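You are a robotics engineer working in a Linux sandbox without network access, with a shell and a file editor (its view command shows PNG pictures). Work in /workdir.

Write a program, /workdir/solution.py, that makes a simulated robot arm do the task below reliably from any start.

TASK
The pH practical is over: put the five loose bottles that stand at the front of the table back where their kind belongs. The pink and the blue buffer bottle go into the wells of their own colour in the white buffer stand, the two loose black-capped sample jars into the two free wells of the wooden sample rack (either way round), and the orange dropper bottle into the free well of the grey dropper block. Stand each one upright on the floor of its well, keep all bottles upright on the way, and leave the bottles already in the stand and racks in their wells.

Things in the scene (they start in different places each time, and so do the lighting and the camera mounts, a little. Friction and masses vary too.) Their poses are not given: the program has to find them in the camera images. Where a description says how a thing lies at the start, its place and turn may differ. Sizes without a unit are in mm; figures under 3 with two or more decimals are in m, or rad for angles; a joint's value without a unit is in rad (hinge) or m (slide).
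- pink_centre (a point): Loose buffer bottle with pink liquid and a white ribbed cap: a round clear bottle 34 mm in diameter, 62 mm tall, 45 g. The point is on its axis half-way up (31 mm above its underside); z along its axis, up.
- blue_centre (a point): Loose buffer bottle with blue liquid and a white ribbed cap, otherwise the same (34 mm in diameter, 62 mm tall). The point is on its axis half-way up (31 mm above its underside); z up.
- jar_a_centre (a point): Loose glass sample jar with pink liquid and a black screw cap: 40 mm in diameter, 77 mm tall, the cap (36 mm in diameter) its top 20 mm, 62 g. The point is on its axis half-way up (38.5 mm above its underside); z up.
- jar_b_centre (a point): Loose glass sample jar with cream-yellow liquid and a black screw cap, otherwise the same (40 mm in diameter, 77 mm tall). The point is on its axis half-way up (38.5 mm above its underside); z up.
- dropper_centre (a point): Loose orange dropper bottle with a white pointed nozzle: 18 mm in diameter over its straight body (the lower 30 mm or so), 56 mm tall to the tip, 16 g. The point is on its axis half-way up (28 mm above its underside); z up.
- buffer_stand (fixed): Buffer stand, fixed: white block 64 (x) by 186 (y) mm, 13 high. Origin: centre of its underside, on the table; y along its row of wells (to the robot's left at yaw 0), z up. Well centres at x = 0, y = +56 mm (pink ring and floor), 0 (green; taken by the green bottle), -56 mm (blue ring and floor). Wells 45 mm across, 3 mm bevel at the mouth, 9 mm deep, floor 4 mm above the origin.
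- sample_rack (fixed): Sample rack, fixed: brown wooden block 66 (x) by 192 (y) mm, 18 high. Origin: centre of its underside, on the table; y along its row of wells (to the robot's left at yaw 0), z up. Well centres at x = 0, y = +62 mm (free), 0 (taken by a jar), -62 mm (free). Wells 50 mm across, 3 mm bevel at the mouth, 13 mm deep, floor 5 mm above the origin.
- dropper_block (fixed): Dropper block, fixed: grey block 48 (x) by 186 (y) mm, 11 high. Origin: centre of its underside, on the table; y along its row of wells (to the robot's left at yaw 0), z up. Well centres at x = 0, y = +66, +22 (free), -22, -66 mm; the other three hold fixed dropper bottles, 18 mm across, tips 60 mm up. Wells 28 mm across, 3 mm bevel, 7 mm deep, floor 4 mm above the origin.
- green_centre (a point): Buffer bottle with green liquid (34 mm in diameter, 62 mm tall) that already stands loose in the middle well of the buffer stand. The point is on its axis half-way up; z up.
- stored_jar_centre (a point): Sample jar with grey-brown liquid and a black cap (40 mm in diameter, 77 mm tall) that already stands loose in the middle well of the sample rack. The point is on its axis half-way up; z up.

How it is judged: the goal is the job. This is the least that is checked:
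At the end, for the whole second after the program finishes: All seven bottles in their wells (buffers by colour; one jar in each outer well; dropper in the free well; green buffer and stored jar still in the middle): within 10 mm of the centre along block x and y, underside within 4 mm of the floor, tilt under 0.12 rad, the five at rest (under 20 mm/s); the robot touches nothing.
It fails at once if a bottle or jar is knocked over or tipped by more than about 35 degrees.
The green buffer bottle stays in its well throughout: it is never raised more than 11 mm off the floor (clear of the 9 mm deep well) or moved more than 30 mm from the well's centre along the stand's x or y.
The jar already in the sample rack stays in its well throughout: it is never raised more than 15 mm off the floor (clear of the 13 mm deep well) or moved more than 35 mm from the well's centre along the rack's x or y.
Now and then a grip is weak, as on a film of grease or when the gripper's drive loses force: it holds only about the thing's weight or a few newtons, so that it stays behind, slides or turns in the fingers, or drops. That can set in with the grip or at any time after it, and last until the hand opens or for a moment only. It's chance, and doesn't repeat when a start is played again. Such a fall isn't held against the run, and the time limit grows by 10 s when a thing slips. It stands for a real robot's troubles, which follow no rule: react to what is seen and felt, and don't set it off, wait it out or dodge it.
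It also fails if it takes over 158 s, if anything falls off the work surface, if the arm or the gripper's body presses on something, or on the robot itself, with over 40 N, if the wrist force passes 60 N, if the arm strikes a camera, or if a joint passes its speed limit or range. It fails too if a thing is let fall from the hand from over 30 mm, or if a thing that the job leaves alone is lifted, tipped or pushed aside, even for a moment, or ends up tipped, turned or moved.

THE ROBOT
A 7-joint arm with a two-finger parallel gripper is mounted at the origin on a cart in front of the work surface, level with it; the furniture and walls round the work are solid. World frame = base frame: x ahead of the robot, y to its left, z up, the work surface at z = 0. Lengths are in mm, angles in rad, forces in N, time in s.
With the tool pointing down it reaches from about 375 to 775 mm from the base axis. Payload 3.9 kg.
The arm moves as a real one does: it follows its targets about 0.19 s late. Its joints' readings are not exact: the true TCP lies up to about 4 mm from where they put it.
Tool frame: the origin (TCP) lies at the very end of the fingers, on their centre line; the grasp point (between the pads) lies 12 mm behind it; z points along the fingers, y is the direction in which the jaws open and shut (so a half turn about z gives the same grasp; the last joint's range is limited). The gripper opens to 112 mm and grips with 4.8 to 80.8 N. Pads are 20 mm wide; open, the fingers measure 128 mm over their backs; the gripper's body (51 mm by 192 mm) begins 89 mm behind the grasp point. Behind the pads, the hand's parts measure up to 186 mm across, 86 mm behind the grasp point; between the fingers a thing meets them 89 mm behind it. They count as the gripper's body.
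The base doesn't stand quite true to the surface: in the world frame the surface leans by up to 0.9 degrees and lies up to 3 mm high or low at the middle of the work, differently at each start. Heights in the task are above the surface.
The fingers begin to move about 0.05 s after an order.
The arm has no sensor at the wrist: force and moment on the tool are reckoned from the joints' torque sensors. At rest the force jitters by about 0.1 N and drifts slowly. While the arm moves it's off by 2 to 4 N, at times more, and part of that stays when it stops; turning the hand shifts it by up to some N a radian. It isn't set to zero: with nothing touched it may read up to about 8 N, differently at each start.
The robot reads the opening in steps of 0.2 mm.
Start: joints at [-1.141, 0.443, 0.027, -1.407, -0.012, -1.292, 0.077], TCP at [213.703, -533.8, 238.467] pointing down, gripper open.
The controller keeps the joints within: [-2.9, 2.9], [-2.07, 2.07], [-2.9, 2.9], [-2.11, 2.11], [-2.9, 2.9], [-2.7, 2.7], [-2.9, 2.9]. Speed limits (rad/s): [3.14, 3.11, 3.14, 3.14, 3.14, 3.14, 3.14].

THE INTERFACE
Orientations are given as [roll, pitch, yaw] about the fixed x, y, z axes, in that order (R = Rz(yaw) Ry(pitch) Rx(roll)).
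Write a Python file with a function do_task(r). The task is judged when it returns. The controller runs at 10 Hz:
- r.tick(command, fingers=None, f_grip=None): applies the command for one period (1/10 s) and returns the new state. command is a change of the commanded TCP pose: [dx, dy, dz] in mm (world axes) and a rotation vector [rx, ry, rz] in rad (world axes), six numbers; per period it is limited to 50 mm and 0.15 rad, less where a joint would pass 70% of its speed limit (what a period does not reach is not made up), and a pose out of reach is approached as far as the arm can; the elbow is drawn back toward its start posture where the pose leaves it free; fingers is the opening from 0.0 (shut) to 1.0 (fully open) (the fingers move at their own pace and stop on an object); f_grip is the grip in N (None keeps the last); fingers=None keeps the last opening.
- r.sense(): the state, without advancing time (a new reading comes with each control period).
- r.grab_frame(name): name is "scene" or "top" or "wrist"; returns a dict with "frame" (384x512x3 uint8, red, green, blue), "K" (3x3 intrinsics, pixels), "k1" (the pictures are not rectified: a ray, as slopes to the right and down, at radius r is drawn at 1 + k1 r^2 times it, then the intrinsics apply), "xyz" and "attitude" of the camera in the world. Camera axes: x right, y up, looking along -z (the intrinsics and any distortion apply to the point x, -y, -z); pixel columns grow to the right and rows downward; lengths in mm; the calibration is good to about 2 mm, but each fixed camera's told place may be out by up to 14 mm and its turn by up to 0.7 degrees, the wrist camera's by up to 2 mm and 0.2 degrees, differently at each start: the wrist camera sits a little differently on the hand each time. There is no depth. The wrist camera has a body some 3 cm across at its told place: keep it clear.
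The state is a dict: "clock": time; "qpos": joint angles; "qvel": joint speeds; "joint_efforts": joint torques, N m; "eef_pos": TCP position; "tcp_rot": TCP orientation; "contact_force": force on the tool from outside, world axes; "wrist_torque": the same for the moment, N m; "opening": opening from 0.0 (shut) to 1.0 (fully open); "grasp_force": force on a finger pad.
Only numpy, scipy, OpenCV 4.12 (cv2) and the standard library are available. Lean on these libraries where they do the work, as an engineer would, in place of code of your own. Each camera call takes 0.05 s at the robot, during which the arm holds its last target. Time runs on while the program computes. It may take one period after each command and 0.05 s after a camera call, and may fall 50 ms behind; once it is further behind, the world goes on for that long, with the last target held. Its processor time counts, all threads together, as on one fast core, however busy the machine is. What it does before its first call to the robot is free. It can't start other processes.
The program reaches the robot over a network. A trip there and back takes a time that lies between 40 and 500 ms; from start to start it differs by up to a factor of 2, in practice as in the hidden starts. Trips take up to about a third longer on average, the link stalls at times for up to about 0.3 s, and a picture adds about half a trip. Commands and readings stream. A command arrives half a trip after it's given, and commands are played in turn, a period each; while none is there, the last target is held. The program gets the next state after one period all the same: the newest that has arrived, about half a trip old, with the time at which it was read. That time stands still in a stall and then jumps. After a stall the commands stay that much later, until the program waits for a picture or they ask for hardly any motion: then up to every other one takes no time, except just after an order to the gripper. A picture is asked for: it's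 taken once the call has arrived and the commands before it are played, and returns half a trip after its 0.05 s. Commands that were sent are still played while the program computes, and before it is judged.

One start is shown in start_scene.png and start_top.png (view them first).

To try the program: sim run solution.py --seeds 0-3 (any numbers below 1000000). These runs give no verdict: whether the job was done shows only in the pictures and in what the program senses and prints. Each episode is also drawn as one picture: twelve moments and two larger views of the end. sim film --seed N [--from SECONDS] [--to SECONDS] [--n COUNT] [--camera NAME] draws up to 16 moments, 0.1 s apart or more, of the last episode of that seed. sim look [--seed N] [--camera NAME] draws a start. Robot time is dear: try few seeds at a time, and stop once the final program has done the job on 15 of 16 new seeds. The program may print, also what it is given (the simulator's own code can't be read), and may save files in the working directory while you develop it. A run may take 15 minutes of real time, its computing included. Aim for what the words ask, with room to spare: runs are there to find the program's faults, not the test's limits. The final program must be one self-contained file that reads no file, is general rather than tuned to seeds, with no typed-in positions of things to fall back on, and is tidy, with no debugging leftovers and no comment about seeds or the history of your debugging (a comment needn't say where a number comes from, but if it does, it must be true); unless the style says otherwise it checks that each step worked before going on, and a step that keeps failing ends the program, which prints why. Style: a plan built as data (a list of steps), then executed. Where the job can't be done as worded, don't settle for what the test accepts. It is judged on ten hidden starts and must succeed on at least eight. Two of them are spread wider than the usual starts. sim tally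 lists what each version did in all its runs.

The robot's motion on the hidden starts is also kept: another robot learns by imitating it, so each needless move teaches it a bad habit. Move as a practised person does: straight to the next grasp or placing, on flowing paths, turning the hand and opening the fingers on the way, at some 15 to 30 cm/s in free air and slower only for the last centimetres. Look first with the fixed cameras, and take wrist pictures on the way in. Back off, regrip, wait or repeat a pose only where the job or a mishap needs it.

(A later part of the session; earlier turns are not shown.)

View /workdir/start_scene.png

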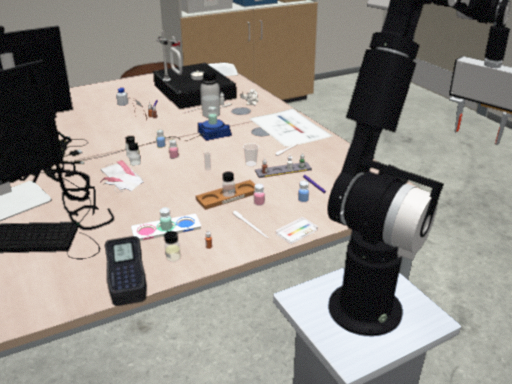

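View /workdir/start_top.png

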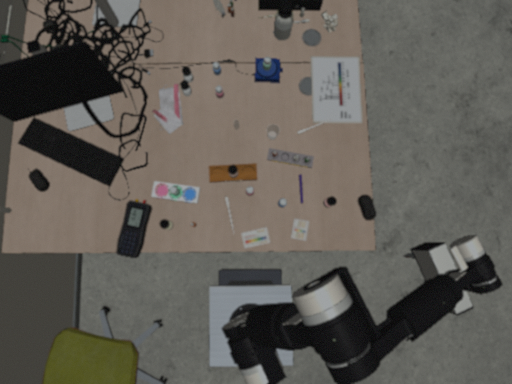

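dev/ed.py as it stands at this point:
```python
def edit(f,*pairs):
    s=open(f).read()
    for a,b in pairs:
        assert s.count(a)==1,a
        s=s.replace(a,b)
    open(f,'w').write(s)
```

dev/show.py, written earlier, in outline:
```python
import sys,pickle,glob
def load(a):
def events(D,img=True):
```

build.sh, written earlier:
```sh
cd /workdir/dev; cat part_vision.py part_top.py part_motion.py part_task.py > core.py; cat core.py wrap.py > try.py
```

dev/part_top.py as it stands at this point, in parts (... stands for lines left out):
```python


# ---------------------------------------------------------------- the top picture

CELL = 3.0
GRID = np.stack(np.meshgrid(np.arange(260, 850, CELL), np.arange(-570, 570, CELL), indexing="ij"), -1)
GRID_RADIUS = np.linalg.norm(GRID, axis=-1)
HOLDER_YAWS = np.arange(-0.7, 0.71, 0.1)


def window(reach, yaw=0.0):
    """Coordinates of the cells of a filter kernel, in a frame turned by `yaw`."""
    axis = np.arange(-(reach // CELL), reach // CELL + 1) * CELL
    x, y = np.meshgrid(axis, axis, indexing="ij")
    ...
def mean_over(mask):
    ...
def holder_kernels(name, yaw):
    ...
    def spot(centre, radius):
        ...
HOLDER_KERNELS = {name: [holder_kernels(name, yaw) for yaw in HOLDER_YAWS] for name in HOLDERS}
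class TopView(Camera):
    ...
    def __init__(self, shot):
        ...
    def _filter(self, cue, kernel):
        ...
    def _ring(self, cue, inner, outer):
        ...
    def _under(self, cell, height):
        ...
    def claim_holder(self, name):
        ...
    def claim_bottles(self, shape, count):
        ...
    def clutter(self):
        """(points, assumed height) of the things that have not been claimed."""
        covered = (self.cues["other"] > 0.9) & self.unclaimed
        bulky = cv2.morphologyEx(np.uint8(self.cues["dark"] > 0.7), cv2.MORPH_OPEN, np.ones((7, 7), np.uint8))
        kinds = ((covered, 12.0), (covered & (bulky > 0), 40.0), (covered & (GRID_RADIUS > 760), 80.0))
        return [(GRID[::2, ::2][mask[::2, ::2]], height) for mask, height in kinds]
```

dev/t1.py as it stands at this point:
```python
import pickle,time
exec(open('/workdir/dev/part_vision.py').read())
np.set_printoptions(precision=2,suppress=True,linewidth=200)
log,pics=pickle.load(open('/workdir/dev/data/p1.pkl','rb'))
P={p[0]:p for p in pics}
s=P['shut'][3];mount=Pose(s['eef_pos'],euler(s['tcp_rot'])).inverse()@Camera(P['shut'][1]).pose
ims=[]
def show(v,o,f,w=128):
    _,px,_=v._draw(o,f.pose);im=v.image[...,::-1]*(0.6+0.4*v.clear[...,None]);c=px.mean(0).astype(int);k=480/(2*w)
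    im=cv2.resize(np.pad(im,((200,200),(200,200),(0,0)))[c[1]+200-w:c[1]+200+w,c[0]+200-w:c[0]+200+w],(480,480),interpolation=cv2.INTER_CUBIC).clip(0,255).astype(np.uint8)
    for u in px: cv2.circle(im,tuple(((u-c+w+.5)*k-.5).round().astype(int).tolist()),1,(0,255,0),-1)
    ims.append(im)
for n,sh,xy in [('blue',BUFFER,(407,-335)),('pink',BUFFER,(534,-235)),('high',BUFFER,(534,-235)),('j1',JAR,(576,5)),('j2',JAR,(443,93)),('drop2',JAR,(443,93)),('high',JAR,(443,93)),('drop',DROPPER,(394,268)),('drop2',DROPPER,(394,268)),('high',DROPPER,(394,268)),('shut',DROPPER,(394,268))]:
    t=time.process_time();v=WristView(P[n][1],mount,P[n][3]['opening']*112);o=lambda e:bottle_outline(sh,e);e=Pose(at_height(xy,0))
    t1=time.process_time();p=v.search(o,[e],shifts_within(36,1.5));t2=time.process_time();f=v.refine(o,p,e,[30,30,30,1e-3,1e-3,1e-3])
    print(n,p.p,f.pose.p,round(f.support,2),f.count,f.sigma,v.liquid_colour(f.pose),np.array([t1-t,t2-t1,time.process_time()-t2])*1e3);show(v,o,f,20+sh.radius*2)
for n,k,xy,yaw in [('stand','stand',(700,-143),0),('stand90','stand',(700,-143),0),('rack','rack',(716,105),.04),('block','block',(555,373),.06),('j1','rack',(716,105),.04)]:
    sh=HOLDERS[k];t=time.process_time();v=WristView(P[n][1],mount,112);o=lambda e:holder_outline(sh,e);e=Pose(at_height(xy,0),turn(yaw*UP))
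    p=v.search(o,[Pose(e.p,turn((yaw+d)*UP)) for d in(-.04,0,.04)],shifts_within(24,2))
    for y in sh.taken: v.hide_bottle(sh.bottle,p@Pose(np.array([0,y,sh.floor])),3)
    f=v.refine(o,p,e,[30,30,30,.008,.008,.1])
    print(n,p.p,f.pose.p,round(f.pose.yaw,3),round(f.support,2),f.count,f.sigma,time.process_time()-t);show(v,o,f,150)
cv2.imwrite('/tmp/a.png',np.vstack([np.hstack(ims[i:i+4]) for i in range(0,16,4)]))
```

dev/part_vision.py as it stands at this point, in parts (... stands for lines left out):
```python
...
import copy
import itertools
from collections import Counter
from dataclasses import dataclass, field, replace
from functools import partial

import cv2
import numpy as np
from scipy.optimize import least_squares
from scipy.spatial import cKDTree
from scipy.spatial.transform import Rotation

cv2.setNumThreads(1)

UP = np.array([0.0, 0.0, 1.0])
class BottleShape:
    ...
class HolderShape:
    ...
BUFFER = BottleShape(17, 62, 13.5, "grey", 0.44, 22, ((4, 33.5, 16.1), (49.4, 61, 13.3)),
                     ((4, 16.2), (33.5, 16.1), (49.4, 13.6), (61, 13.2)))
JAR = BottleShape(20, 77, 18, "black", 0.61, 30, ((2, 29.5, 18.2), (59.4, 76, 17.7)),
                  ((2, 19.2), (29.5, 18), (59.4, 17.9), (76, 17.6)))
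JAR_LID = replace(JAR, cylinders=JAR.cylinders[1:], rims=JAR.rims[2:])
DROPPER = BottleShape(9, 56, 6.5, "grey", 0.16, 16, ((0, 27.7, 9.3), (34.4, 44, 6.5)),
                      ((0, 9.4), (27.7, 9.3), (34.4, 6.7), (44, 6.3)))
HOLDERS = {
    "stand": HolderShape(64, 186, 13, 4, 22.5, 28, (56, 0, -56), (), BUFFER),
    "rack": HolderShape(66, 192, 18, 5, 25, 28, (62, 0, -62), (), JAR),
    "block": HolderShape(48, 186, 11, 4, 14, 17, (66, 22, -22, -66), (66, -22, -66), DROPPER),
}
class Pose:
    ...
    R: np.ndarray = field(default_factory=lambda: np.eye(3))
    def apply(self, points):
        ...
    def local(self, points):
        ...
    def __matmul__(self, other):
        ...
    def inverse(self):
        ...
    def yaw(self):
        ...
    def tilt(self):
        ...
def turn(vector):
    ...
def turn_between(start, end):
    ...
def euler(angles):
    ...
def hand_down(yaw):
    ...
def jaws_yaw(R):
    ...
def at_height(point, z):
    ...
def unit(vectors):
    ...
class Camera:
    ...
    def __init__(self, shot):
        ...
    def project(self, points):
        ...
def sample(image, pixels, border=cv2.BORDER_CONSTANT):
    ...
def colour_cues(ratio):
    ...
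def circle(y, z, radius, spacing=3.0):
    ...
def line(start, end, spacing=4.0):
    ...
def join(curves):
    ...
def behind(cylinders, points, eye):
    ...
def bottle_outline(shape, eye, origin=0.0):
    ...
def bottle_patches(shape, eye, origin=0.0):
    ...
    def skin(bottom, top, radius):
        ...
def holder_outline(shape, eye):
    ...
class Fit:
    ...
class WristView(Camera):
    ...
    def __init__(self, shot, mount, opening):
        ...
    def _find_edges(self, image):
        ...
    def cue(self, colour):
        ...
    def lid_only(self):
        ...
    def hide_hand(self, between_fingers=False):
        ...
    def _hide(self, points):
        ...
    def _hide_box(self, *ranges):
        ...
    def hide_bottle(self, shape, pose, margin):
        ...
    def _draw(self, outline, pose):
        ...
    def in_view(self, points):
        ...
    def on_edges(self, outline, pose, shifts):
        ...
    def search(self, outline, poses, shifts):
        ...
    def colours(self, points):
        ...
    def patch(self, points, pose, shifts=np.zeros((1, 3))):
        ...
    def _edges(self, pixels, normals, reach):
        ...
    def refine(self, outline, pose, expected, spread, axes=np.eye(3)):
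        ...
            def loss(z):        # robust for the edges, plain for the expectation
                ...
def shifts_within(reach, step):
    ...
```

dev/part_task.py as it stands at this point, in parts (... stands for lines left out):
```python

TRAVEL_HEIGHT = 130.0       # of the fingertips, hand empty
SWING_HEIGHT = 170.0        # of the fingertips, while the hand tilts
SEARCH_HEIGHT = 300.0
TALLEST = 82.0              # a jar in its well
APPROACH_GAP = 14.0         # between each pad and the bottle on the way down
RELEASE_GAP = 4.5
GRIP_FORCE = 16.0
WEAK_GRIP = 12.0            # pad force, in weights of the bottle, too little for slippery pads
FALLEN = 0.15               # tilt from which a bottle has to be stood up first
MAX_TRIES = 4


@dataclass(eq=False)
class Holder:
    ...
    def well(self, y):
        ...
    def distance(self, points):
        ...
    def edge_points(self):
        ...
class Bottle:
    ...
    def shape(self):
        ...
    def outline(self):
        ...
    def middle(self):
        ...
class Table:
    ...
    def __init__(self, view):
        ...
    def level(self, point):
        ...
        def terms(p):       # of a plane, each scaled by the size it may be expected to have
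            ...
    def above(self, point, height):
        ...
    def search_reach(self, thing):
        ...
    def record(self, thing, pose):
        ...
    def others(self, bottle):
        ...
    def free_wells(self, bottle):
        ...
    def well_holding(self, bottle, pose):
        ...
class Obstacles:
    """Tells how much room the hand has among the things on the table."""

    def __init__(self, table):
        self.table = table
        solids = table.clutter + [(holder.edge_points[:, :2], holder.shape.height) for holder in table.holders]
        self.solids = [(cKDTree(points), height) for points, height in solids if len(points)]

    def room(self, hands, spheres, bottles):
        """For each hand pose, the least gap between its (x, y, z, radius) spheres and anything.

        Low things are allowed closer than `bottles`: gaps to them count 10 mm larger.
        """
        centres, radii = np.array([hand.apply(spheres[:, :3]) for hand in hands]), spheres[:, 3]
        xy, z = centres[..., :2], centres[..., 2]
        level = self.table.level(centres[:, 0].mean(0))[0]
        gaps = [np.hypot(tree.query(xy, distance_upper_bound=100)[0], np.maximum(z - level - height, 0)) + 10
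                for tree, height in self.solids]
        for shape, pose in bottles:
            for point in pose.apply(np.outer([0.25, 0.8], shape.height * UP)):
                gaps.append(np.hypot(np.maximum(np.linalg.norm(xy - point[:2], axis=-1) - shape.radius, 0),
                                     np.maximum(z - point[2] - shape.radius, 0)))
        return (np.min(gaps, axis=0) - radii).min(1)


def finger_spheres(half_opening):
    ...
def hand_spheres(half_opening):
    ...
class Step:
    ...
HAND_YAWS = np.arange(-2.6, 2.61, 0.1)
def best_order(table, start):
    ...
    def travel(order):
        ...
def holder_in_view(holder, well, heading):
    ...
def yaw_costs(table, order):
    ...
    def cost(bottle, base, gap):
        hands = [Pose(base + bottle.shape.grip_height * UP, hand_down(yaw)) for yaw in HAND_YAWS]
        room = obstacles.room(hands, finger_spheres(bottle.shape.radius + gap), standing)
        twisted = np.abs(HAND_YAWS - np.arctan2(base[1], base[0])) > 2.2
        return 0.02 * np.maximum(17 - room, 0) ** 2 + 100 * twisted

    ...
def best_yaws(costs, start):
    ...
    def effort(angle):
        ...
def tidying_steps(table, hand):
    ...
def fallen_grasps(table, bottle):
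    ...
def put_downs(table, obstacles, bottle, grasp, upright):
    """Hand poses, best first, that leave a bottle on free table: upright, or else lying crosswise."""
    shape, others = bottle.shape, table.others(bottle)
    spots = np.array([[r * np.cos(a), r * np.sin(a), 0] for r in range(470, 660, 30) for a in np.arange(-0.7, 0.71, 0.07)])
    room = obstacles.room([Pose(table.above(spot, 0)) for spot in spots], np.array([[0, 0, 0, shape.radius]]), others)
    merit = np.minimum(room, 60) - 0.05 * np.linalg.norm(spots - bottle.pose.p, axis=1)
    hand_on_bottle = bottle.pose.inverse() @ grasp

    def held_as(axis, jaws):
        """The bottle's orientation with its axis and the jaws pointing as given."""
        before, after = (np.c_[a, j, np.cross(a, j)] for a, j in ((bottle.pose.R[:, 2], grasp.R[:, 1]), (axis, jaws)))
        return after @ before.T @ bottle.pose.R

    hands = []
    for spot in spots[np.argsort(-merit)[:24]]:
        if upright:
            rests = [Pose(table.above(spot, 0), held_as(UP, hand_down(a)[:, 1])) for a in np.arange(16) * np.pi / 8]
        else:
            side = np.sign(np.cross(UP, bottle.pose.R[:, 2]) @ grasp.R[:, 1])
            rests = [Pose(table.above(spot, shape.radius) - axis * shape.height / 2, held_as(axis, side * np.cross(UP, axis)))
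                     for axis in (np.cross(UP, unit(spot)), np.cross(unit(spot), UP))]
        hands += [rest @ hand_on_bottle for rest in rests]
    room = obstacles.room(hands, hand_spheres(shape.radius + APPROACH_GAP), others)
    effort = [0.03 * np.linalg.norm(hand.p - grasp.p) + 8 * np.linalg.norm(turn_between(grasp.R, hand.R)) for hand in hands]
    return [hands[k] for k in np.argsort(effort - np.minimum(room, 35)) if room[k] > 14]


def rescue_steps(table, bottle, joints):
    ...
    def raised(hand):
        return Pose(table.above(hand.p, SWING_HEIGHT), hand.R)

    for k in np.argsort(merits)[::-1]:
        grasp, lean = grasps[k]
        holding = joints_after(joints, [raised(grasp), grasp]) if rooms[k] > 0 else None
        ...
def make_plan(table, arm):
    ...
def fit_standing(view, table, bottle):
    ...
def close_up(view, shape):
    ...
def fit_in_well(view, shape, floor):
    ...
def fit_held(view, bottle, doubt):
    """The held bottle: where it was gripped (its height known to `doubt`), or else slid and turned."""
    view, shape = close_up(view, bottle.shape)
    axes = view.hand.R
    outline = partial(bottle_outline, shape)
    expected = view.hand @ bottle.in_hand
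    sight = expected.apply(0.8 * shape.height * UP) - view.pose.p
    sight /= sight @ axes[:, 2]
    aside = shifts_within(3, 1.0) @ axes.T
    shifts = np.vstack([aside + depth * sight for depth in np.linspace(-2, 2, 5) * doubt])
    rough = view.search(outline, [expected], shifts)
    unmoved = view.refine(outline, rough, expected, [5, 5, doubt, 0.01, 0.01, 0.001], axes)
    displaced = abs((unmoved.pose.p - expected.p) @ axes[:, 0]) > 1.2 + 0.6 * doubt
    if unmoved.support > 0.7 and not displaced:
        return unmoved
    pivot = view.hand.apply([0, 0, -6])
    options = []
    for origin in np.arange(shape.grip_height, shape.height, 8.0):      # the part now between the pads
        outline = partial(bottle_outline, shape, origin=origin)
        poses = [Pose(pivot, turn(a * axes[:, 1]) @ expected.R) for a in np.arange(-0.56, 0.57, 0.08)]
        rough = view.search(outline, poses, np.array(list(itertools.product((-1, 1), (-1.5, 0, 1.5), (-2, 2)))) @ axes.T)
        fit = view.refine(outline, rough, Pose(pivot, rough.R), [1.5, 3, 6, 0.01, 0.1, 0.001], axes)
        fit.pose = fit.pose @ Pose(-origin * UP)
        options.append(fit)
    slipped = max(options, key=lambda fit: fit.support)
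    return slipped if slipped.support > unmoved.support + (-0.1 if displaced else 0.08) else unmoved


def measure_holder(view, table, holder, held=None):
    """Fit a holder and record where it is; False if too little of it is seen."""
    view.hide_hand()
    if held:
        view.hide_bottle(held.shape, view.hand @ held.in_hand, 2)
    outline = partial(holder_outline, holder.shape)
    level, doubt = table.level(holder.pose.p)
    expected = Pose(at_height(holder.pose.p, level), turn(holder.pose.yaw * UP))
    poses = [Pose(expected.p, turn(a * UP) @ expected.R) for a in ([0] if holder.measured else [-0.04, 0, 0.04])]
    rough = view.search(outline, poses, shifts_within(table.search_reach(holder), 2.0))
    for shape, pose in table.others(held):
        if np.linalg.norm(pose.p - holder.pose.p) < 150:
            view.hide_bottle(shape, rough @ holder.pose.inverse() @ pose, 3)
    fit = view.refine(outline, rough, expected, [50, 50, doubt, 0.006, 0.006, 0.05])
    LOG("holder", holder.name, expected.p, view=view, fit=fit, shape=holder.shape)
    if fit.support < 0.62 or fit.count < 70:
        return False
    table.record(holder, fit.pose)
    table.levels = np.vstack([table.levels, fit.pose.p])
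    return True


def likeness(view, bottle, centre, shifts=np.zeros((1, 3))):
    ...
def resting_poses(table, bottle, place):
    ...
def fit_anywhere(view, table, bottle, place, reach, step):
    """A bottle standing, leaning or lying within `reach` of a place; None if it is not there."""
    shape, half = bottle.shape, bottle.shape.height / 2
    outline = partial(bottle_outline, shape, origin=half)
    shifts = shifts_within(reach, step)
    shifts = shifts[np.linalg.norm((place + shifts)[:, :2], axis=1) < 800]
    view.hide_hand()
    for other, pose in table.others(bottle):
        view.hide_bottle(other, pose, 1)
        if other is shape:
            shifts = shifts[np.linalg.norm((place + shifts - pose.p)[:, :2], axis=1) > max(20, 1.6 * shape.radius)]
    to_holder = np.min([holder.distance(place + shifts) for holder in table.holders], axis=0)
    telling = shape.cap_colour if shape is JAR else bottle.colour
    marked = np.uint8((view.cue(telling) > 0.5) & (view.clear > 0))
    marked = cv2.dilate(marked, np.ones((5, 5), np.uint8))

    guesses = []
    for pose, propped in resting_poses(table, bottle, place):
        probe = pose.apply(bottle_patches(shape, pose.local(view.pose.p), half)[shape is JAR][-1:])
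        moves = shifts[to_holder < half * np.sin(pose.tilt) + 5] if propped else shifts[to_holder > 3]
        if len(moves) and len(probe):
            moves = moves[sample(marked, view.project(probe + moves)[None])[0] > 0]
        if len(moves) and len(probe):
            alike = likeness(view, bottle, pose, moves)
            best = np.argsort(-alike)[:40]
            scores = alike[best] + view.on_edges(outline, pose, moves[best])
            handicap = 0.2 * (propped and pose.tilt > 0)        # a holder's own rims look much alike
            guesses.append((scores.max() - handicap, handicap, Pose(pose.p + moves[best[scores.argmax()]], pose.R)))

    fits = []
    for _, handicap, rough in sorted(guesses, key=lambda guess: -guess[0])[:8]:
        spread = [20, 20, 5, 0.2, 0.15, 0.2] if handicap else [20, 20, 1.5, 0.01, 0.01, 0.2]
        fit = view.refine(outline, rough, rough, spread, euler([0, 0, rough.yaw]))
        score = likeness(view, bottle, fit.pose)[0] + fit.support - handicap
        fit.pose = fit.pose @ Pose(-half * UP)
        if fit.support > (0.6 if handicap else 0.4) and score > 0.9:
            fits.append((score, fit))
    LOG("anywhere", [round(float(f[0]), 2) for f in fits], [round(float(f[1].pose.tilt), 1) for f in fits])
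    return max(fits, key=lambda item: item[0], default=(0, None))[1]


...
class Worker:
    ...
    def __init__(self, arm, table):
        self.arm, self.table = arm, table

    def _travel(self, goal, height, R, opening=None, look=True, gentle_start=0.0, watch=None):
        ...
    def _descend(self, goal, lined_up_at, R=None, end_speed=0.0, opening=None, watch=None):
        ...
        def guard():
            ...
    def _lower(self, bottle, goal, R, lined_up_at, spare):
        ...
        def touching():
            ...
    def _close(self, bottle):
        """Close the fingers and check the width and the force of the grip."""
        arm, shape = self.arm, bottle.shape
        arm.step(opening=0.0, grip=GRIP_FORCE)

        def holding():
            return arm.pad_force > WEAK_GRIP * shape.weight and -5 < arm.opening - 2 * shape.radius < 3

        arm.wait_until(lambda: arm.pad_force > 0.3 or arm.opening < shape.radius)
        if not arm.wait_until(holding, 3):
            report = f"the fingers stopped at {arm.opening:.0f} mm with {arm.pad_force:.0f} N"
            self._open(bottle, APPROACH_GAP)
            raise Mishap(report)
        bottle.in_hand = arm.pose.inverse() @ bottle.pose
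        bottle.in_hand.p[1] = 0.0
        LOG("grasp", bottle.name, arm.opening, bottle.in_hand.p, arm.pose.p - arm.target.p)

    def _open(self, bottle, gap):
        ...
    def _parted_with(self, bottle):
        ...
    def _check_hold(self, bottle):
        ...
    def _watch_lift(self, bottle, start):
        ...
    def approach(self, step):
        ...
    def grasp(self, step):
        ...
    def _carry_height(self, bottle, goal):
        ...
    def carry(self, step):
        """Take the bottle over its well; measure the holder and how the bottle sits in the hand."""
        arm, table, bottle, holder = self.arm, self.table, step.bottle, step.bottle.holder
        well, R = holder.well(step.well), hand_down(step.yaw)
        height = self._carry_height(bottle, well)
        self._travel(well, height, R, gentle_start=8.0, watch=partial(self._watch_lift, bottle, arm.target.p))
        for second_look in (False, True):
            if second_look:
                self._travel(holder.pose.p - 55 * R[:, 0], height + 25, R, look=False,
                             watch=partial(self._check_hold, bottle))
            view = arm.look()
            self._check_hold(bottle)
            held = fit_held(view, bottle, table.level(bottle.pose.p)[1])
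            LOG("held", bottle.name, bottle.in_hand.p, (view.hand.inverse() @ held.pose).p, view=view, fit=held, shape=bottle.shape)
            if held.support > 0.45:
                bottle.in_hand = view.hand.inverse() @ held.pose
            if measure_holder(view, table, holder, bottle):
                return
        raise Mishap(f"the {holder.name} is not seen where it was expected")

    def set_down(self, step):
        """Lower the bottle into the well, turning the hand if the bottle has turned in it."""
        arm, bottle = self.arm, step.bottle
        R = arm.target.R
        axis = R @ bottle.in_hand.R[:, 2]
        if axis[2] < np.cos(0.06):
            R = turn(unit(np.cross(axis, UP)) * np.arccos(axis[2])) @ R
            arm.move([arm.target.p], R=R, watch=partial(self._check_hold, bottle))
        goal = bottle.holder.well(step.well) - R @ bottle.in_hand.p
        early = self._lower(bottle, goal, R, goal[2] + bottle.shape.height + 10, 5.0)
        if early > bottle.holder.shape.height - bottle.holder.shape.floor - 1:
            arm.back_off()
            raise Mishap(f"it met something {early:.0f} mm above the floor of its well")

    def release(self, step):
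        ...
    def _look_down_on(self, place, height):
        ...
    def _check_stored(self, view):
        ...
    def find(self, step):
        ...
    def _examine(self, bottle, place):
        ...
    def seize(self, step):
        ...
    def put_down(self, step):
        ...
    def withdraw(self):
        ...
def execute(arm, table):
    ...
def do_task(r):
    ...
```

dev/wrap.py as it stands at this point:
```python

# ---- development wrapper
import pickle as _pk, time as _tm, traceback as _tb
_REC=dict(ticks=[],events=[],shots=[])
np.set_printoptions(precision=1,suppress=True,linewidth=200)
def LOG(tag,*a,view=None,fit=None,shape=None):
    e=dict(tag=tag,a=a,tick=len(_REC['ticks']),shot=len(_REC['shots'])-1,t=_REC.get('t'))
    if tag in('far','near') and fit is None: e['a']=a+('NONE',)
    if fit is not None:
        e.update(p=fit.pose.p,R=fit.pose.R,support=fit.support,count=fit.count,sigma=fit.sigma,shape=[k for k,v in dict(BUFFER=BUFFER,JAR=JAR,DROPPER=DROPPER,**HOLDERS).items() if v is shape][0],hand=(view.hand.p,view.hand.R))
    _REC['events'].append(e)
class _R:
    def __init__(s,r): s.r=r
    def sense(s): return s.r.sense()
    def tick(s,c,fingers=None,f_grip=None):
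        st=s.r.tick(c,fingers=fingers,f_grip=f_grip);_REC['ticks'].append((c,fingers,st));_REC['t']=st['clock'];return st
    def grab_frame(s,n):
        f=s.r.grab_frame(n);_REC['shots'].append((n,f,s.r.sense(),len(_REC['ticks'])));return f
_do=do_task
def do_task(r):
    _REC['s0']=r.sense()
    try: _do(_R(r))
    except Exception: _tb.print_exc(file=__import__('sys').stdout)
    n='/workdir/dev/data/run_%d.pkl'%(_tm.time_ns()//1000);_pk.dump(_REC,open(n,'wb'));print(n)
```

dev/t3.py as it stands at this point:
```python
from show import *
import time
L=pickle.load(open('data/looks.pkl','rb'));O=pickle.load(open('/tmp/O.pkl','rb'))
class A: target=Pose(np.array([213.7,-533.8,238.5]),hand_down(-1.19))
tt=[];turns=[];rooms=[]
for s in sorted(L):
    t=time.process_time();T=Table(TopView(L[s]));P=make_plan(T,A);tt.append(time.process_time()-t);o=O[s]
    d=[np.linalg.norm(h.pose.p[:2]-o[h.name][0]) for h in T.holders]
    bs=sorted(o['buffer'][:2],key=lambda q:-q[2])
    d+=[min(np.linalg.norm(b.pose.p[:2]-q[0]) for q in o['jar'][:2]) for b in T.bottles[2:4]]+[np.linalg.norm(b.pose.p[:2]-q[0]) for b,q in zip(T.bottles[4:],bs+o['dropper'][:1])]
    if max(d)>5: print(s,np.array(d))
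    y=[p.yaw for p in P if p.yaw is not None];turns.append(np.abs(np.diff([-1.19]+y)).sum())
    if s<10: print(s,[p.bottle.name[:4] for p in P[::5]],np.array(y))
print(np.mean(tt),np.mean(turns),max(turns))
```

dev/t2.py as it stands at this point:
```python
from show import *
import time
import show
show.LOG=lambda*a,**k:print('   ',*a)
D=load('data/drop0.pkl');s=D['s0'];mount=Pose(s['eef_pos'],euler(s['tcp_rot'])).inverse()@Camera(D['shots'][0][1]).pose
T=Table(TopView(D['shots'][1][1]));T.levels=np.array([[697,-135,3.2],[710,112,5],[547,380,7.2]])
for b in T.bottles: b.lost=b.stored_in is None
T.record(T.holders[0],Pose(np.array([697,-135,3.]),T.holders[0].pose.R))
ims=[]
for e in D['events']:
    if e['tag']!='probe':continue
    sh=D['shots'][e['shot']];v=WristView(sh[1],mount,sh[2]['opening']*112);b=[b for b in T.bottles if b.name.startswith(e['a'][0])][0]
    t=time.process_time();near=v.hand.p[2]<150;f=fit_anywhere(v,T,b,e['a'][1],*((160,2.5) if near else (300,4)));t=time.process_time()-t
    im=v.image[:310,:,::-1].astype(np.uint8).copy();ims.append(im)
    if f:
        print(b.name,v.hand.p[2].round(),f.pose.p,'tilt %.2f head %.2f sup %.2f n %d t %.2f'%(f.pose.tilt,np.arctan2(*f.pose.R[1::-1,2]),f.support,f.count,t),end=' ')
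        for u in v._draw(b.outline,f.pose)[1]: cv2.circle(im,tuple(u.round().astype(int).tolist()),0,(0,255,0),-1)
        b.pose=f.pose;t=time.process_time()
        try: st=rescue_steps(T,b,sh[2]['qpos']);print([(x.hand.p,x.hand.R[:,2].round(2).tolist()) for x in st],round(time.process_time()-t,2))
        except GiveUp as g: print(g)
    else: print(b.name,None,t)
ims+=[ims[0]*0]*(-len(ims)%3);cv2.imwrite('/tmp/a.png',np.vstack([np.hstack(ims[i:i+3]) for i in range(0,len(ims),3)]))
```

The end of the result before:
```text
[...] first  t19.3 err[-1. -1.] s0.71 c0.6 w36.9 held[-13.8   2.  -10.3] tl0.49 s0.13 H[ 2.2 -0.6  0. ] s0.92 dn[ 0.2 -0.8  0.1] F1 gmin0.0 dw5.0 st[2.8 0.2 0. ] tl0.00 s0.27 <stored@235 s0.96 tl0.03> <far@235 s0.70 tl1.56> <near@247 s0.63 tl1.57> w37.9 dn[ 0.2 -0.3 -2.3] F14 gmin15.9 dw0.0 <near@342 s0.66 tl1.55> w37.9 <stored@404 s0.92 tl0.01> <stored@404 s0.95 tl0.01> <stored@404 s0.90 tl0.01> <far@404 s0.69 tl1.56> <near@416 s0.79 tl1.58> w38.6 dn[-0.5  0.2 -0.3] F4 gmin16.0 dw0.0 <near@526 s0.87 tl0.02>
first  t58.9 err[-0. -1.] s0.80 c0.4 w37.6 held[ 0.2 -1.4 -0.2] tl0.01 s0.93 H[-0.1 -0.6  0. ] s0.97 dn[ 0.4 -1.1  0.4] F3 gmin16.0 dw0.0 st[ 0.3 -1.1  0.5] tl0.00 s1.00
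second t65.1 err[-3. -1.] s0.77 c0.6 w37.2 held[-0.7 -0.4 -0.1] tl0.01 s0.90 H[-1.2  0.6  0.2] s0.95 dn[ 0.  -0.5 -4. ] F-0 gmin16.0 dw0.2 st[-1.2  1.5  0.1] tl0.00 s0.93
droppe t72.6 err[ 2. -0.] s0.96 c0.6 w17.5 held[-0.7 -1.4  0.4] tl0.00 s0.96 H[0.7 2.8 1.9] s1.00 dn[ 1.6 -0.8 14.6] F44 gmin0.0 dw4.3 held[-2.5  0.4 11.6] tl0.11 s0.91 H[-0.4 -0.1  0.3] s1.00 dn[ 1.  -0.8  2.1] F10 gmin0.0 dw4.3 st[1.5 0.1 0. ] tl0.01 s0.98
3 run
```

```bash
cd /workdir; ls -t dev/data | head -4; sim film --seed 4 --from 20 --to 32.2 --n 12 --camera wrist; cd dev; python3 show.py data/run_1799220828053833.pkl | sed -n 12,40p | cut -c1-170
```

```text
run_1799220828053833.pkl
run_1799220806294920.pkl
run_1799220423854958.pkl
run_1799220309015991.pkl
picture: /workdir/pics/part_1_4.png
 15.7  140 held blue bottle [-0.4  0.  22.9] [-1.3 -1.2 22.5] | fit [435.4 198.3 103.8] tilt 0.019 sup 0.89 n 94 [0.2 0.1 0.9]
 15.7  140 holder stand [469.3 239.3   5.1] | fit [468.8 240.1   5.1] tilt 0.002 sup 0.96 n 245 [0.1 0.1 0.5]
 16.5  147 creep [470.4 182.4  31.4]
 17.6  157 down [ 0.2 -0.  -0.4] [ 0.  0. -3.] 13.59
 17.9  160 stands blue bottle [ 0.3 -0.3  0.7] | fit [470.8 183.8   9.7] tilt 0.019 sup 0.91 n 92 [0.2 0.2 0.9]
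 19.3  173 approach first jar [587.2 238.2   0. ] [0.56, 0.56] | fit [586.3 237.7   4.4] tilt 0.003 sup 0.71 n 105 [0.2 0.2 0.6]
 21.0  188 grasp first jar 36.94 [-0.4  0.  30.9] [ 0.2 -0.3  0.9]
 22.4  202 held first jar [-0.4  0.  30.9] [-14.2   2.   20.6] | fit [625.7 146.7 129.2] tilt 0.492 sup 0.13 n 46 [1.4 0.7 5.7]
 22.4  202 holder rack [650.5  40.4   3.3] | fit [652.7  39.8   3.3] tilt 0.001 sup 0.92 n 318 [0.1 0.1 0.4]
 23.6  210 creep [653.6 101.5  39.2]
 24.3  217 down [ 0.2 -0.8  0.1] [ 0.  0. -1.] -0.77
 24.5  219 stands first jar [2.8 0.2 0. ] | fit [656.2 102.    8.3] tilt 0.001 sup 0.27 n 30 [0.9 1.3 2. ]
 26.2  235 stored stored jar | fit [650.8  36.3   9.4] tilt 0.034 sup 0.96 n 99 [0.3 0.3 1.7]
 26.2  235 anywhere [1.31, 1.13, 1.08, 1.06] [1.6, 1.6, 1.6, 1.6]
 26.2  235 far first jar | fit [714.2 102.2  23.8] tilt 1.565 sup 0.70 n 174 [0.2 0.2 1.2]
 28.0  247 anywhere [1.34, 1.09] [1.6, 1.6]
 28.0  247 near first jar | fit [714.  101.7  22. ] tilt 1.567 sup 0.63 n 175 [0.1 0.2 0.8]
 31.2  275 grasp first jar 37.89 [-30.1   0.   -6.1] [-0.  -0.3  0.9]
 34.7  310 creep [607.7 230.9  19.7]
 36.1  324 down [ 0.2 -0.3 -2.3] [ 0.  0. -5.] 6.72
 37.9  342 anywhere [1.41] [1.6]
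 37.9  342 near first jar | fit [599.6 258.4  23.6] tilt 1.551 sup 0.66 n 154 [0.2 0.1 0.8]
 41.4  372 grasp first jar 37.89 [-23.8   0.   11.8] [ 0.2 -0.3  0.9]
 44.6  404 stored green bottle | fit [469.1 239.1   9.5] tilt 0.007 sup 0.92 n 111 [0.6 0.4 1.8]
 44.6  404 stored pink bottle | fit [467.7 293.2   9.5] tilt 0.005 sup 0.95 n 81 [0.6 0.5 1.9]
 44.6  404 stored blue bottle | fit [471.2 181.7   9.6] tilt 0.006 sup 0.90 n 112 [0.6 0.3 1.8]
 44.6  404 anywhere [1.17, 1.4, 1.16] [1.6, 1.6, 1.6]
 44.6  404 far first jar | fit [592.2 256.8  24.6] tilt 1.558 sup 0.69 n 156 [0.2 0.2 1.2]
 46.5  416 anywhere [1.38, 1.23] [1.6, 1.6]
```

View /workdir/pics/part_1_4.png

```bash
cd /workdir/dev; python3 show.py data/run_1799220828053833.pkl 198 222 | cut -c1-120;  python3 show.py data/run_1799220806294920.pkl | grep -n "creep"; python3 show.py data/run_1799220806294920.pkl 528 552 | cut -c1-120
```

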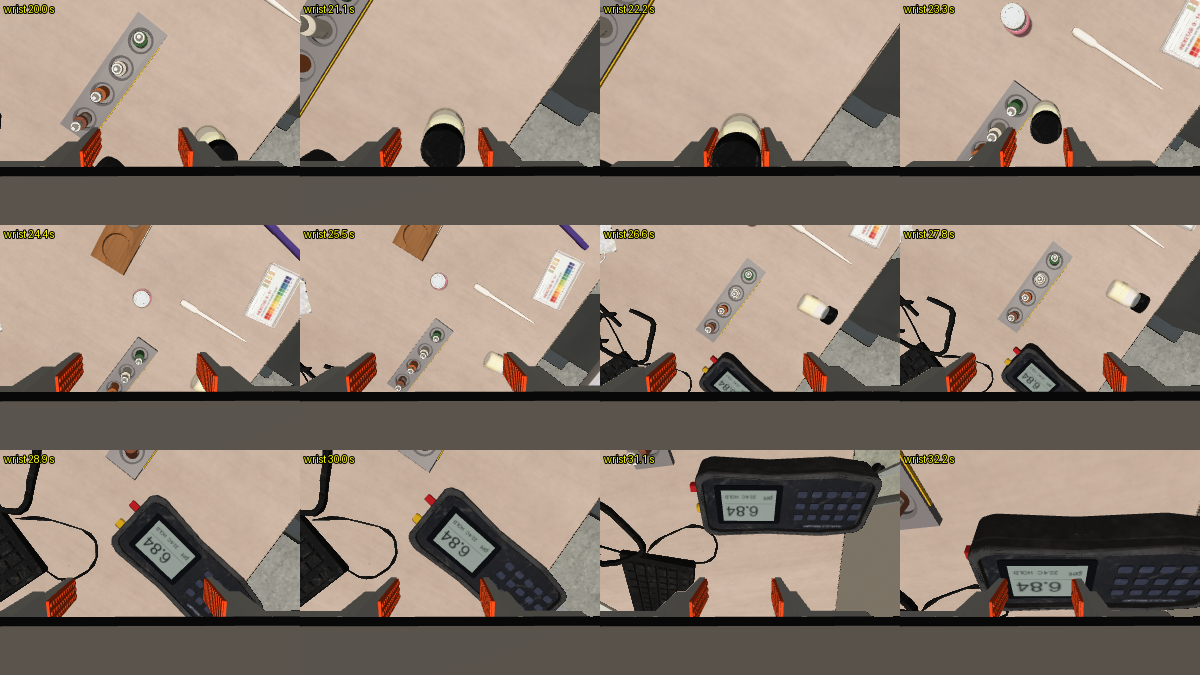

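```text
198 22.07 [626.1 154.8 145.7] v 239 err [-33.2  68.3 -20.1] F [-4.5  5.2 -0.6] op 36.9 g 16.0 
199 22.17 [634.4 137.6 144.9] v 190 err [-35.   73.  -10.7] F [-3.1  3.8  0.4] op 36.9 g 16.0 
200 22.27 [640.5 124.9 142.8] v 142 err [-32.5  68.2  -2.7] F [-2.1  3.4 -0.7] op 36.9 g 16.0 order 42
201 22.37 [644.4 116.7 140.6] v  94 err [-26.2  56.2   5.4] F [-2.5  2.4  0.3] op 36.9 g 16.0  held holder
202 22.87 [648.7 109.5 133.8] v 108 err [-4.8  7.8  8.1] F [-2.3  4.4  0.5] op 41.9 g 0.0 
203 22.97 [652.8 102.8 121.9] v 142 err [-8.3 13.6 19. ] F [-2.5  4.   1.4] op 41.9 g 0.0 
204 23.07 [653.6 101.5 106.1] v 159 err [-7.5 10.5 30.2] F [-2.9  3.2  1.3] op 41.9 g 0.0 
205 23.17 [653.6 101.5  87.4] v 187 err [-2.  5. 40.] F [-2.2  1.9  1.1] op 41.9 g 0.0 
206 23.27 [653.6 101.5  69.5] v 179 err [ 1.7  1.7 44.6] F [-3.1  1.4  2. ] op 41.9 g 0.0 
207 23.36 [653.6 101.5  55.9] v 136 err [ 1.5  0.7 42.2] F [-3.1  1.5  1.7] op 41.9 g 0.0 
208 23.46 [653.6 101.5  47. ] v  89 err [ 1.4  0.7 34.1] F [-0.2  2.6  0.2] op 41.9 g 0.0 
209 23.57 [653.6 101.5  42.7] v  43 err [ 1.   0.8 22.5] F [-2.9  3.9  0.5] op 41.9 g 0.0  creep
210 23.67 [653.6 101.5  41.4] v  13 err [ 0.4  0.7 12.6] F [-1.9  2.1  1. ] op 41.9 g 0.0 
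211 23.76 [653.6 101.5  40.1] v  13 err [0.1 0.7 7.5] F [-2.   2.5 -0.3] op 41.9 g 0.0 
212 23.87 [653.6 101.5  38.8] v  13 err [0.2 0.6 5.1] F [-1.8  3.4 -0.8] op 41.9 g 0.0 
213 23.97 [653.6 101.5  38.2] v   6 err [0.3 0.5 3.9] F [-1.6  2.3 -1.4] op 41.9 g 0.0 
214 24.07 [653.6 101.5  38.2] v   0 err [0.3 0.4 2.5] F [-1.1  2.  -0. ] op 41.9 g 0.0 
215 24.17 [653.6 101.5  38.2] v   0 err [ 0.3 -0.3  1.6] F [-1.5  2.1  0.1] op 41.9 g 0.0 
216 24.27 [653.6 101.5  38.2] v   0 err [ 0.2 -0.8  1.1] F [-1.4  1.8 -0.2] op 41.9 g 0.0  down
217 24.36 [653.6 101.5  38.2] v   0 err [ 0.3 -1.1  0.9] F [-0.8  1.9 -0.4] op 41.9 g 0.0 order 49
218 24.47 [653.6 101.5  38.2] v   0 err [ 0.3 -1.4  0.9] F [-1.1  1.3 -0.1] op 46.9 g 0.0  stands
219 24.72 [653.6 101.5  42.3] v  41 err [ 0.2 -1.1 -3.4] F [-1.7  1.1 -0. ] op 49.0 g 0.0 
220 24.82 [653.6 101.5  54.4] v 121 err [  0.1  -0.6 -15.5] F [-2.   1.1  0.4] op 49.0 g 0.0 
221 24.92 [653.6 101.5  74.5] v 201 err [ -0.6  -0.4 -35.7] F [-0.9  1.9  0.2] op 49.0 g 0.0 
7: 10.6   93 creep [634.1 254.2  29.6]
14: 16.6  148 creep [639.6 141.3  28.8]
27: 36.0  323 creep [494.1 269.2  29.8]
35: 45.8  413 creep [611.1 -23.   37.2]
42: 52.0  470 creep [ 622.7 -145.9   37.4]
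49: 58.9  533 creep [ 589.2 -317.8   22.1]
53: 61.0  552 creep [ 587.6 -319.7   24. ]
57: 63.0  571 creep [ 588.1 -319.1   26.8]
528 58.46 [ 589.2 -317.8   74.7] v 180 err [-12.5  -1.9  29.2] F [-1.2 -0.3 -0.3] op 17.5 g 16.0 
529 58.55 [ 589.2 -317.8   55.3] v 194 err [-9.3 -1.2 43.6] F [-1.2  0.1  1.1] op 17.5 g 16.0 
530 58.66 [ 589.2 -317.8   40.2] v 151 err [-3.9 -0.6 44.7] F [-3.9  0.  -0.6] op 17.5 g 16.0 
531 58.76 [ 589.2 -317.8   30.3] v  99 err [ 0.7 -1.1 39.6] F [-1.5 -0.2 -0.5] op 17.5 g 16.0 order 20
532 58.85 [ 589.2 -317.8   25.6] v  47 err [ 1.2 -0.7 33. ] F [-1.2  0.4 -0.6] op 17.5 g 16.0  creep
533 58.96 [ 589.2 -317.8   24.3] v  13 err [ 1.2 -0.1 21.3] F [-1.5 -0.1  1.4] op 19.7 g 0.0 order 0
534 59.06 [ 589.2 -317.8   23. ] v  13 err [ 0.9  0.6 12.4] F [-0.4 -1.7  0. ] op 19.9 g 0.0 
535 59.16 [ 589.2 -317.8   21.7] v  13 err [ 1.3 -0.2  9.7] F [-2.7  1.7 25.8] op 16.8 g 16.0  down
536 59.25 [ 589.2 -317.8   31.4] v  97 err [ 2.1 -0.6 -0.4] F [-5.   2.  32.7] op 16.8 g 16.3 
537 59.36 [ 589.2 -317.8   35.2] v  38 err [ 2.9 -0.9 -5. ] F [-5.8  1.4 33.2] op 17.0 g 16.6 
538 59.45 [ 589.2 -317.8   42.6] v  74 err [  2.8  -0.9 -12.7] F [-6.2  1.  32.9] op 17.0 g 16.6 
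539 59.56 [ 589.2 -317.8   56.2] v 136 err [  2.4  -0.7 -26.3] F [-3.  -0.7 28.6] op 17.0 g 16.3 
540 59.66 [ 589.2 -317.8   75.4] v 192 err [  1.5  -0.2 -44.8] F [ 1.7 -1.5  2.1] op 17.0 g 16.0 
541 59.76 [ 589.1 -317.7   91.3] v 159 err [ -3.    1.5 -56.9] F [-2.4 -0.3 -3.7] op 17.0 g 16.0 
542 59.86 [ 588.7 -317.4  102.6] v 114 err [ -2.4   0.5 -54.3] F [-2.  -2.  -0.1] op 17.0 g 16.0 
543 59.96 [ 588.1 -317.   109.4] v  68 err [ -0.1  -1.2 -41.6] F [-0.9 -0.6  0.3] op 17.0 g 16.0 
544 60.06 [ 587.3 -316.6  111.5] v  23 err [  2.1  -1.4 -26. ] F [-1.2 -1.4 -1.1] op 17.0 g 16.0  held holder
545 60.38 [ 587.4 -317.2  107.2] v  43 err [1.1 1.3 3.3] F [-1.5 -1.3 -2.2] op 17.0 g 16.0 
546 60.48 [ 587.5 -318.8   94.6] v 128 err [ 0.3  2.4 16.5] F [-1.9 -1.7 -1.9] op 17.0 g 16.0 
547 60.58 [ 587.6 -319.7   75.5] v 191 err [-0.   2.6 35.6] F [-2.1 -0.6 -1.1] op 17.0 g 16.0 
548 60.68 [ 587.6 -319.7   56.5] v 190 err [ 3.3  0.2 51. ] F [-0.6 -0.2  2.2] op 17.0 g 16.0 
549 60.78 [ 587.6 -319.7   41.7] v 147 err [ 3.4  0.2 49.8] F [-1.9 -0.9  1.9] op 17.0 g 16.0 
550 60.88 [ 587.6 -319.7   32.1] v  96 err [ 2.7  1.2 41.3] F [-1.1 -0.7 -0. ] op 17.0 g 16.0 
551 60.98 [ 587.6 -319.7   27.5] v  46 err [ 2.7  2.  27.4] F [-0.8 -0.3  0.9] op 17.0 g 16.0  creep
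```

```bash
cd /workdir/dev; python3 - <<'E'
from ed import edit
edit('part_top.py',
('''        bulky = cv2.morphologyEx(np.uint8(self.cues["dark"] > 0.7), cv2.MORPH_OPEN, np.ones((7, 7), np.uint8))
        kinds = ((covered, 12.0), (covered & (bulky > 0), 40.0), (covered & (GRID_RADIUS > 760), 80.0))
''','''        dark = ndimage.binary_fill_holes(np.pad(self.cues["dark"] > 0.7, 1))[1:-1, 1:-1] & covered
        bulky = ndimage.binary_fill_holes(ndimage.binary_opening(dark, np.ones((5, 5))))
        kinds = ((covered, FLAT), (bulky, 45.0), (covered & (GRID_RADIUS > 760), 80.0))
'''),
("HOLDER_YAWS = ","FLAT = 12.0                 # assumed height of pens, cards and the like\nHOLDER_YAWS = "))
edit('part_vision.py',("from scipy.optimize","from scipy import ndimage\nfrom scipy.optimize"))
edit('part_task.py',
("GRIP_FORCE = 16.0","GRIP_FORCE = 14.0"),
("def room(self, hands, spheres, bottles):","def room(self, hands, spheres, bottles, lenience=0.0):"),
("Low things are allowed closer than `bottles`: gaps to them count 10 mm larger.","Gaps to things other than `bottles` count larger by `lenience`."),
("np.maximum(z - level - height, 0)) + 10","np.maximum(z - level - height, 0)) + lenience"),
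("finger_spheres(bottle.shape.radius + gap), standing)","finger_spheres(bottle.shape.radius + gap), standing, 10)"),
("if room[k] > 14]","if room[k] > 8]"),
("if rooms[k] > 0 else","if rooms[k] > -1 else"),
('''    view.hide_hand()
    for other, pose in table.others(bottle):
''','''    for points, height in table.clutter:
        if height > FLAT and len(points):
            shifts = shifts[cKDTree(points).query((place + shifts)[:, :2], distance_upper_bound=40)[0] > shape.radius]
    view.hide_hand()
    for other, pose in table.others(bottle):
'''),
("        self.arm, self.table = arm, table\n","        self.arm, self.table = arm, table\n        self.grip_width = None      # while the held bottle is taken to sit as it was gripped\n"),
("        bottle.in_hand.p[1] = 0.0\n","        bottle.in_hand.p[1] = 0.0\n        self.grip_width = arm.opening\n"),
("            held = fit_held(view, bottle, table.level(bottle.pose.p)[1])\n",
"""            undisturbed = self.grip_width is not None and abs(arm.opening - self.grip_width) < 0.7
            held = fit_held(view, bottle, table.level(bottle.pose.p)[1] if undisturbed else 6.0)
"""),
("        R = arm.target.R\n        axis = R @","        self.grip_width = None\n        R = arm.target.R\n        axis = R @"),
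("1.2 + 0.6 * doubt\n","1.2 + 0.5 * min(doubt, 4)\n"),
)
edit('wrap.py',("    except Exception: _tb","    except BaseException: _tb"))
E
sh build.sh; OMP_NUM_THREADS=1 python3 t3.py | tail -1; OMP_NUM_THREADS=1 python3 t2.py | grep -v anyw | cut -c1-190; python3 - <<'E'
from show import *
L=pickle.load(open('data/looks.pkl','rb'));ims=[]
for s in (4,6,10,15,17,20,41,99,110):
    T=Table(TopView(L[s]));im=np.full((300,570,3),255,np.uint8)
    for (p,h),c in zip(T.clutter,((180,180,180),(0,0,255),(255,0,0))):
        for x,y in p: cv2.circle(im,(int(285-y/2),int(425-x/2)),2,c,-1)
    for b in T.bottles: cv2.circle(im,(int(285-b.pose.p[1]/2),int(425-b.pose.p[0]/2)),int(b.shape.radius/2),(0,160,0),1)
    ims.append(im)
cv2.imwrite('/tmp/a.png',np.vstack([np.hstack(ims[i:i+3]) for i in (0,3,6)]))
E
```

View /tmp/a.png

```text
0.3590591753416668 0.9090000000000019 2.5900000000000034
blue bottle 130.0 [ 563.5 -262.6   18.6] tilt 1.58 head 0.44 sup 0.84 n 146 t 0.29 [(array([ 578.9, -255.5,   13.6]), [-0.65, -0.3, -0.7]), (array([ 570.6, -250.9,   19. ]), [0.65, 0.27, -0.
blue bottle 199.0 [ 563.2 -262.5   19.1] tilt 1.57 head 0.42 sup 0.86 n 146 t 0.40 [(array([ 578.7, -255.5,   14.3]), [-0.65, -0.29, -0.7]), (array([ 570.6, -250.9,   18.9]), [0.64, 0.27, -0
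pink bottle None 0.45801308900000004
pink bottle None 0.47131522199999987
first jar 132.0 [557.1  -0.5  26.4] tilt 1.58 head 1.84 sup 0.59 n 172 t 0.50 [(array([550.5,  23.6,  21.2]), [0.19, -0.69, -0.7]), (array([558.1,   4.5,  28.9]), [-0.27, 0.65, -0.71])] 0.08
first jar 198.0 [560.    0.8  24.7] tilt 1.57 head 1.88 sup 0.52 n 173 t 0.48 [(array([552.3,  24.5,  19.8]), [0.22, -0.68, -0.7]), (array([556.8,  43.7,  29.2]), [-0.27, 0.64, -0.72])] 0.08
first jar 330.0 [436.2  96.4   3.5] tilt 0.02 head -0.86 sup 0.85 n 106 t 0.54 [(array([436.4,  96.1,  26.5]), [-0.01, 0.01, -1.0]), (array([451.7, 129.9,  27.8]), [-0.0, 0.0, -1.0])] 0.08
second jar 132.0 [445.1  79.7  24.5] tilt 1.57 head 1.76 sup 0.74 n 172 t 0.36 [(array([440.5, 104.3,  19.8]), [0.13, -0.71, -0.7]), (array([449.8, 134.4,  29.8]), [-0.27, 0.64, -0.72])] 0.0
second jar 198.0 [445.4  79.8  24.6] tilt 1.58 head 1.76 sup 0.76 n 172 t 0.65 [(array([440.7, 104.3,  19.6]), [0.14, -0.7, -0.7]), (array([449.8, 134.4,  29.8]), [-0.27, 0.65, -0.71])] 0.08
second jar 329.0 [445.4  79.9  24.5] tilt 1.58 head 1.76 sup 0.75 n 174 t 0.74 [(array([440.6, 104.4,  19.5]), [0.14, -0.7, -0.7]), (array([449.8, 134.4,  29.8]), [-0.27, 0.65, -0.71])] 0.08
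dropper 131.0 [389.3 271.3  15.1] tilt 1.57 head 2.22 sup 0.76 n 116 t 0.37 [(array([382.7, 280. ,  16.5]), [0.43, -0.57, -0.7]), (array([380.3, 275.5,  16.8]), [-0.27, 0.64, -0.72])] 0.08
dropper 198.0 [389.2 271.4  14.6] tilt 1.57 head 2.22 sup 0.75 n 118 t 0.39 [(array([382.6, 280.2,  16.6]), [0.43, -0.57, -0.7]), (array([380.5, 275.1,  16.8]), [-0.27, 0.64, -0.72])] 0.08
dropper 329.0 [389.6 270.9  15.1] tilt 1.57 head 2.22 sup 0.76 n 118 t 0.40 [(array([383. , 279.6,  16.5]), [0.43, -0.57, -0.7]), (array([380.3, 275.5,  16.8]), [-0.27, 0.64, -0.72])] 0.08
```

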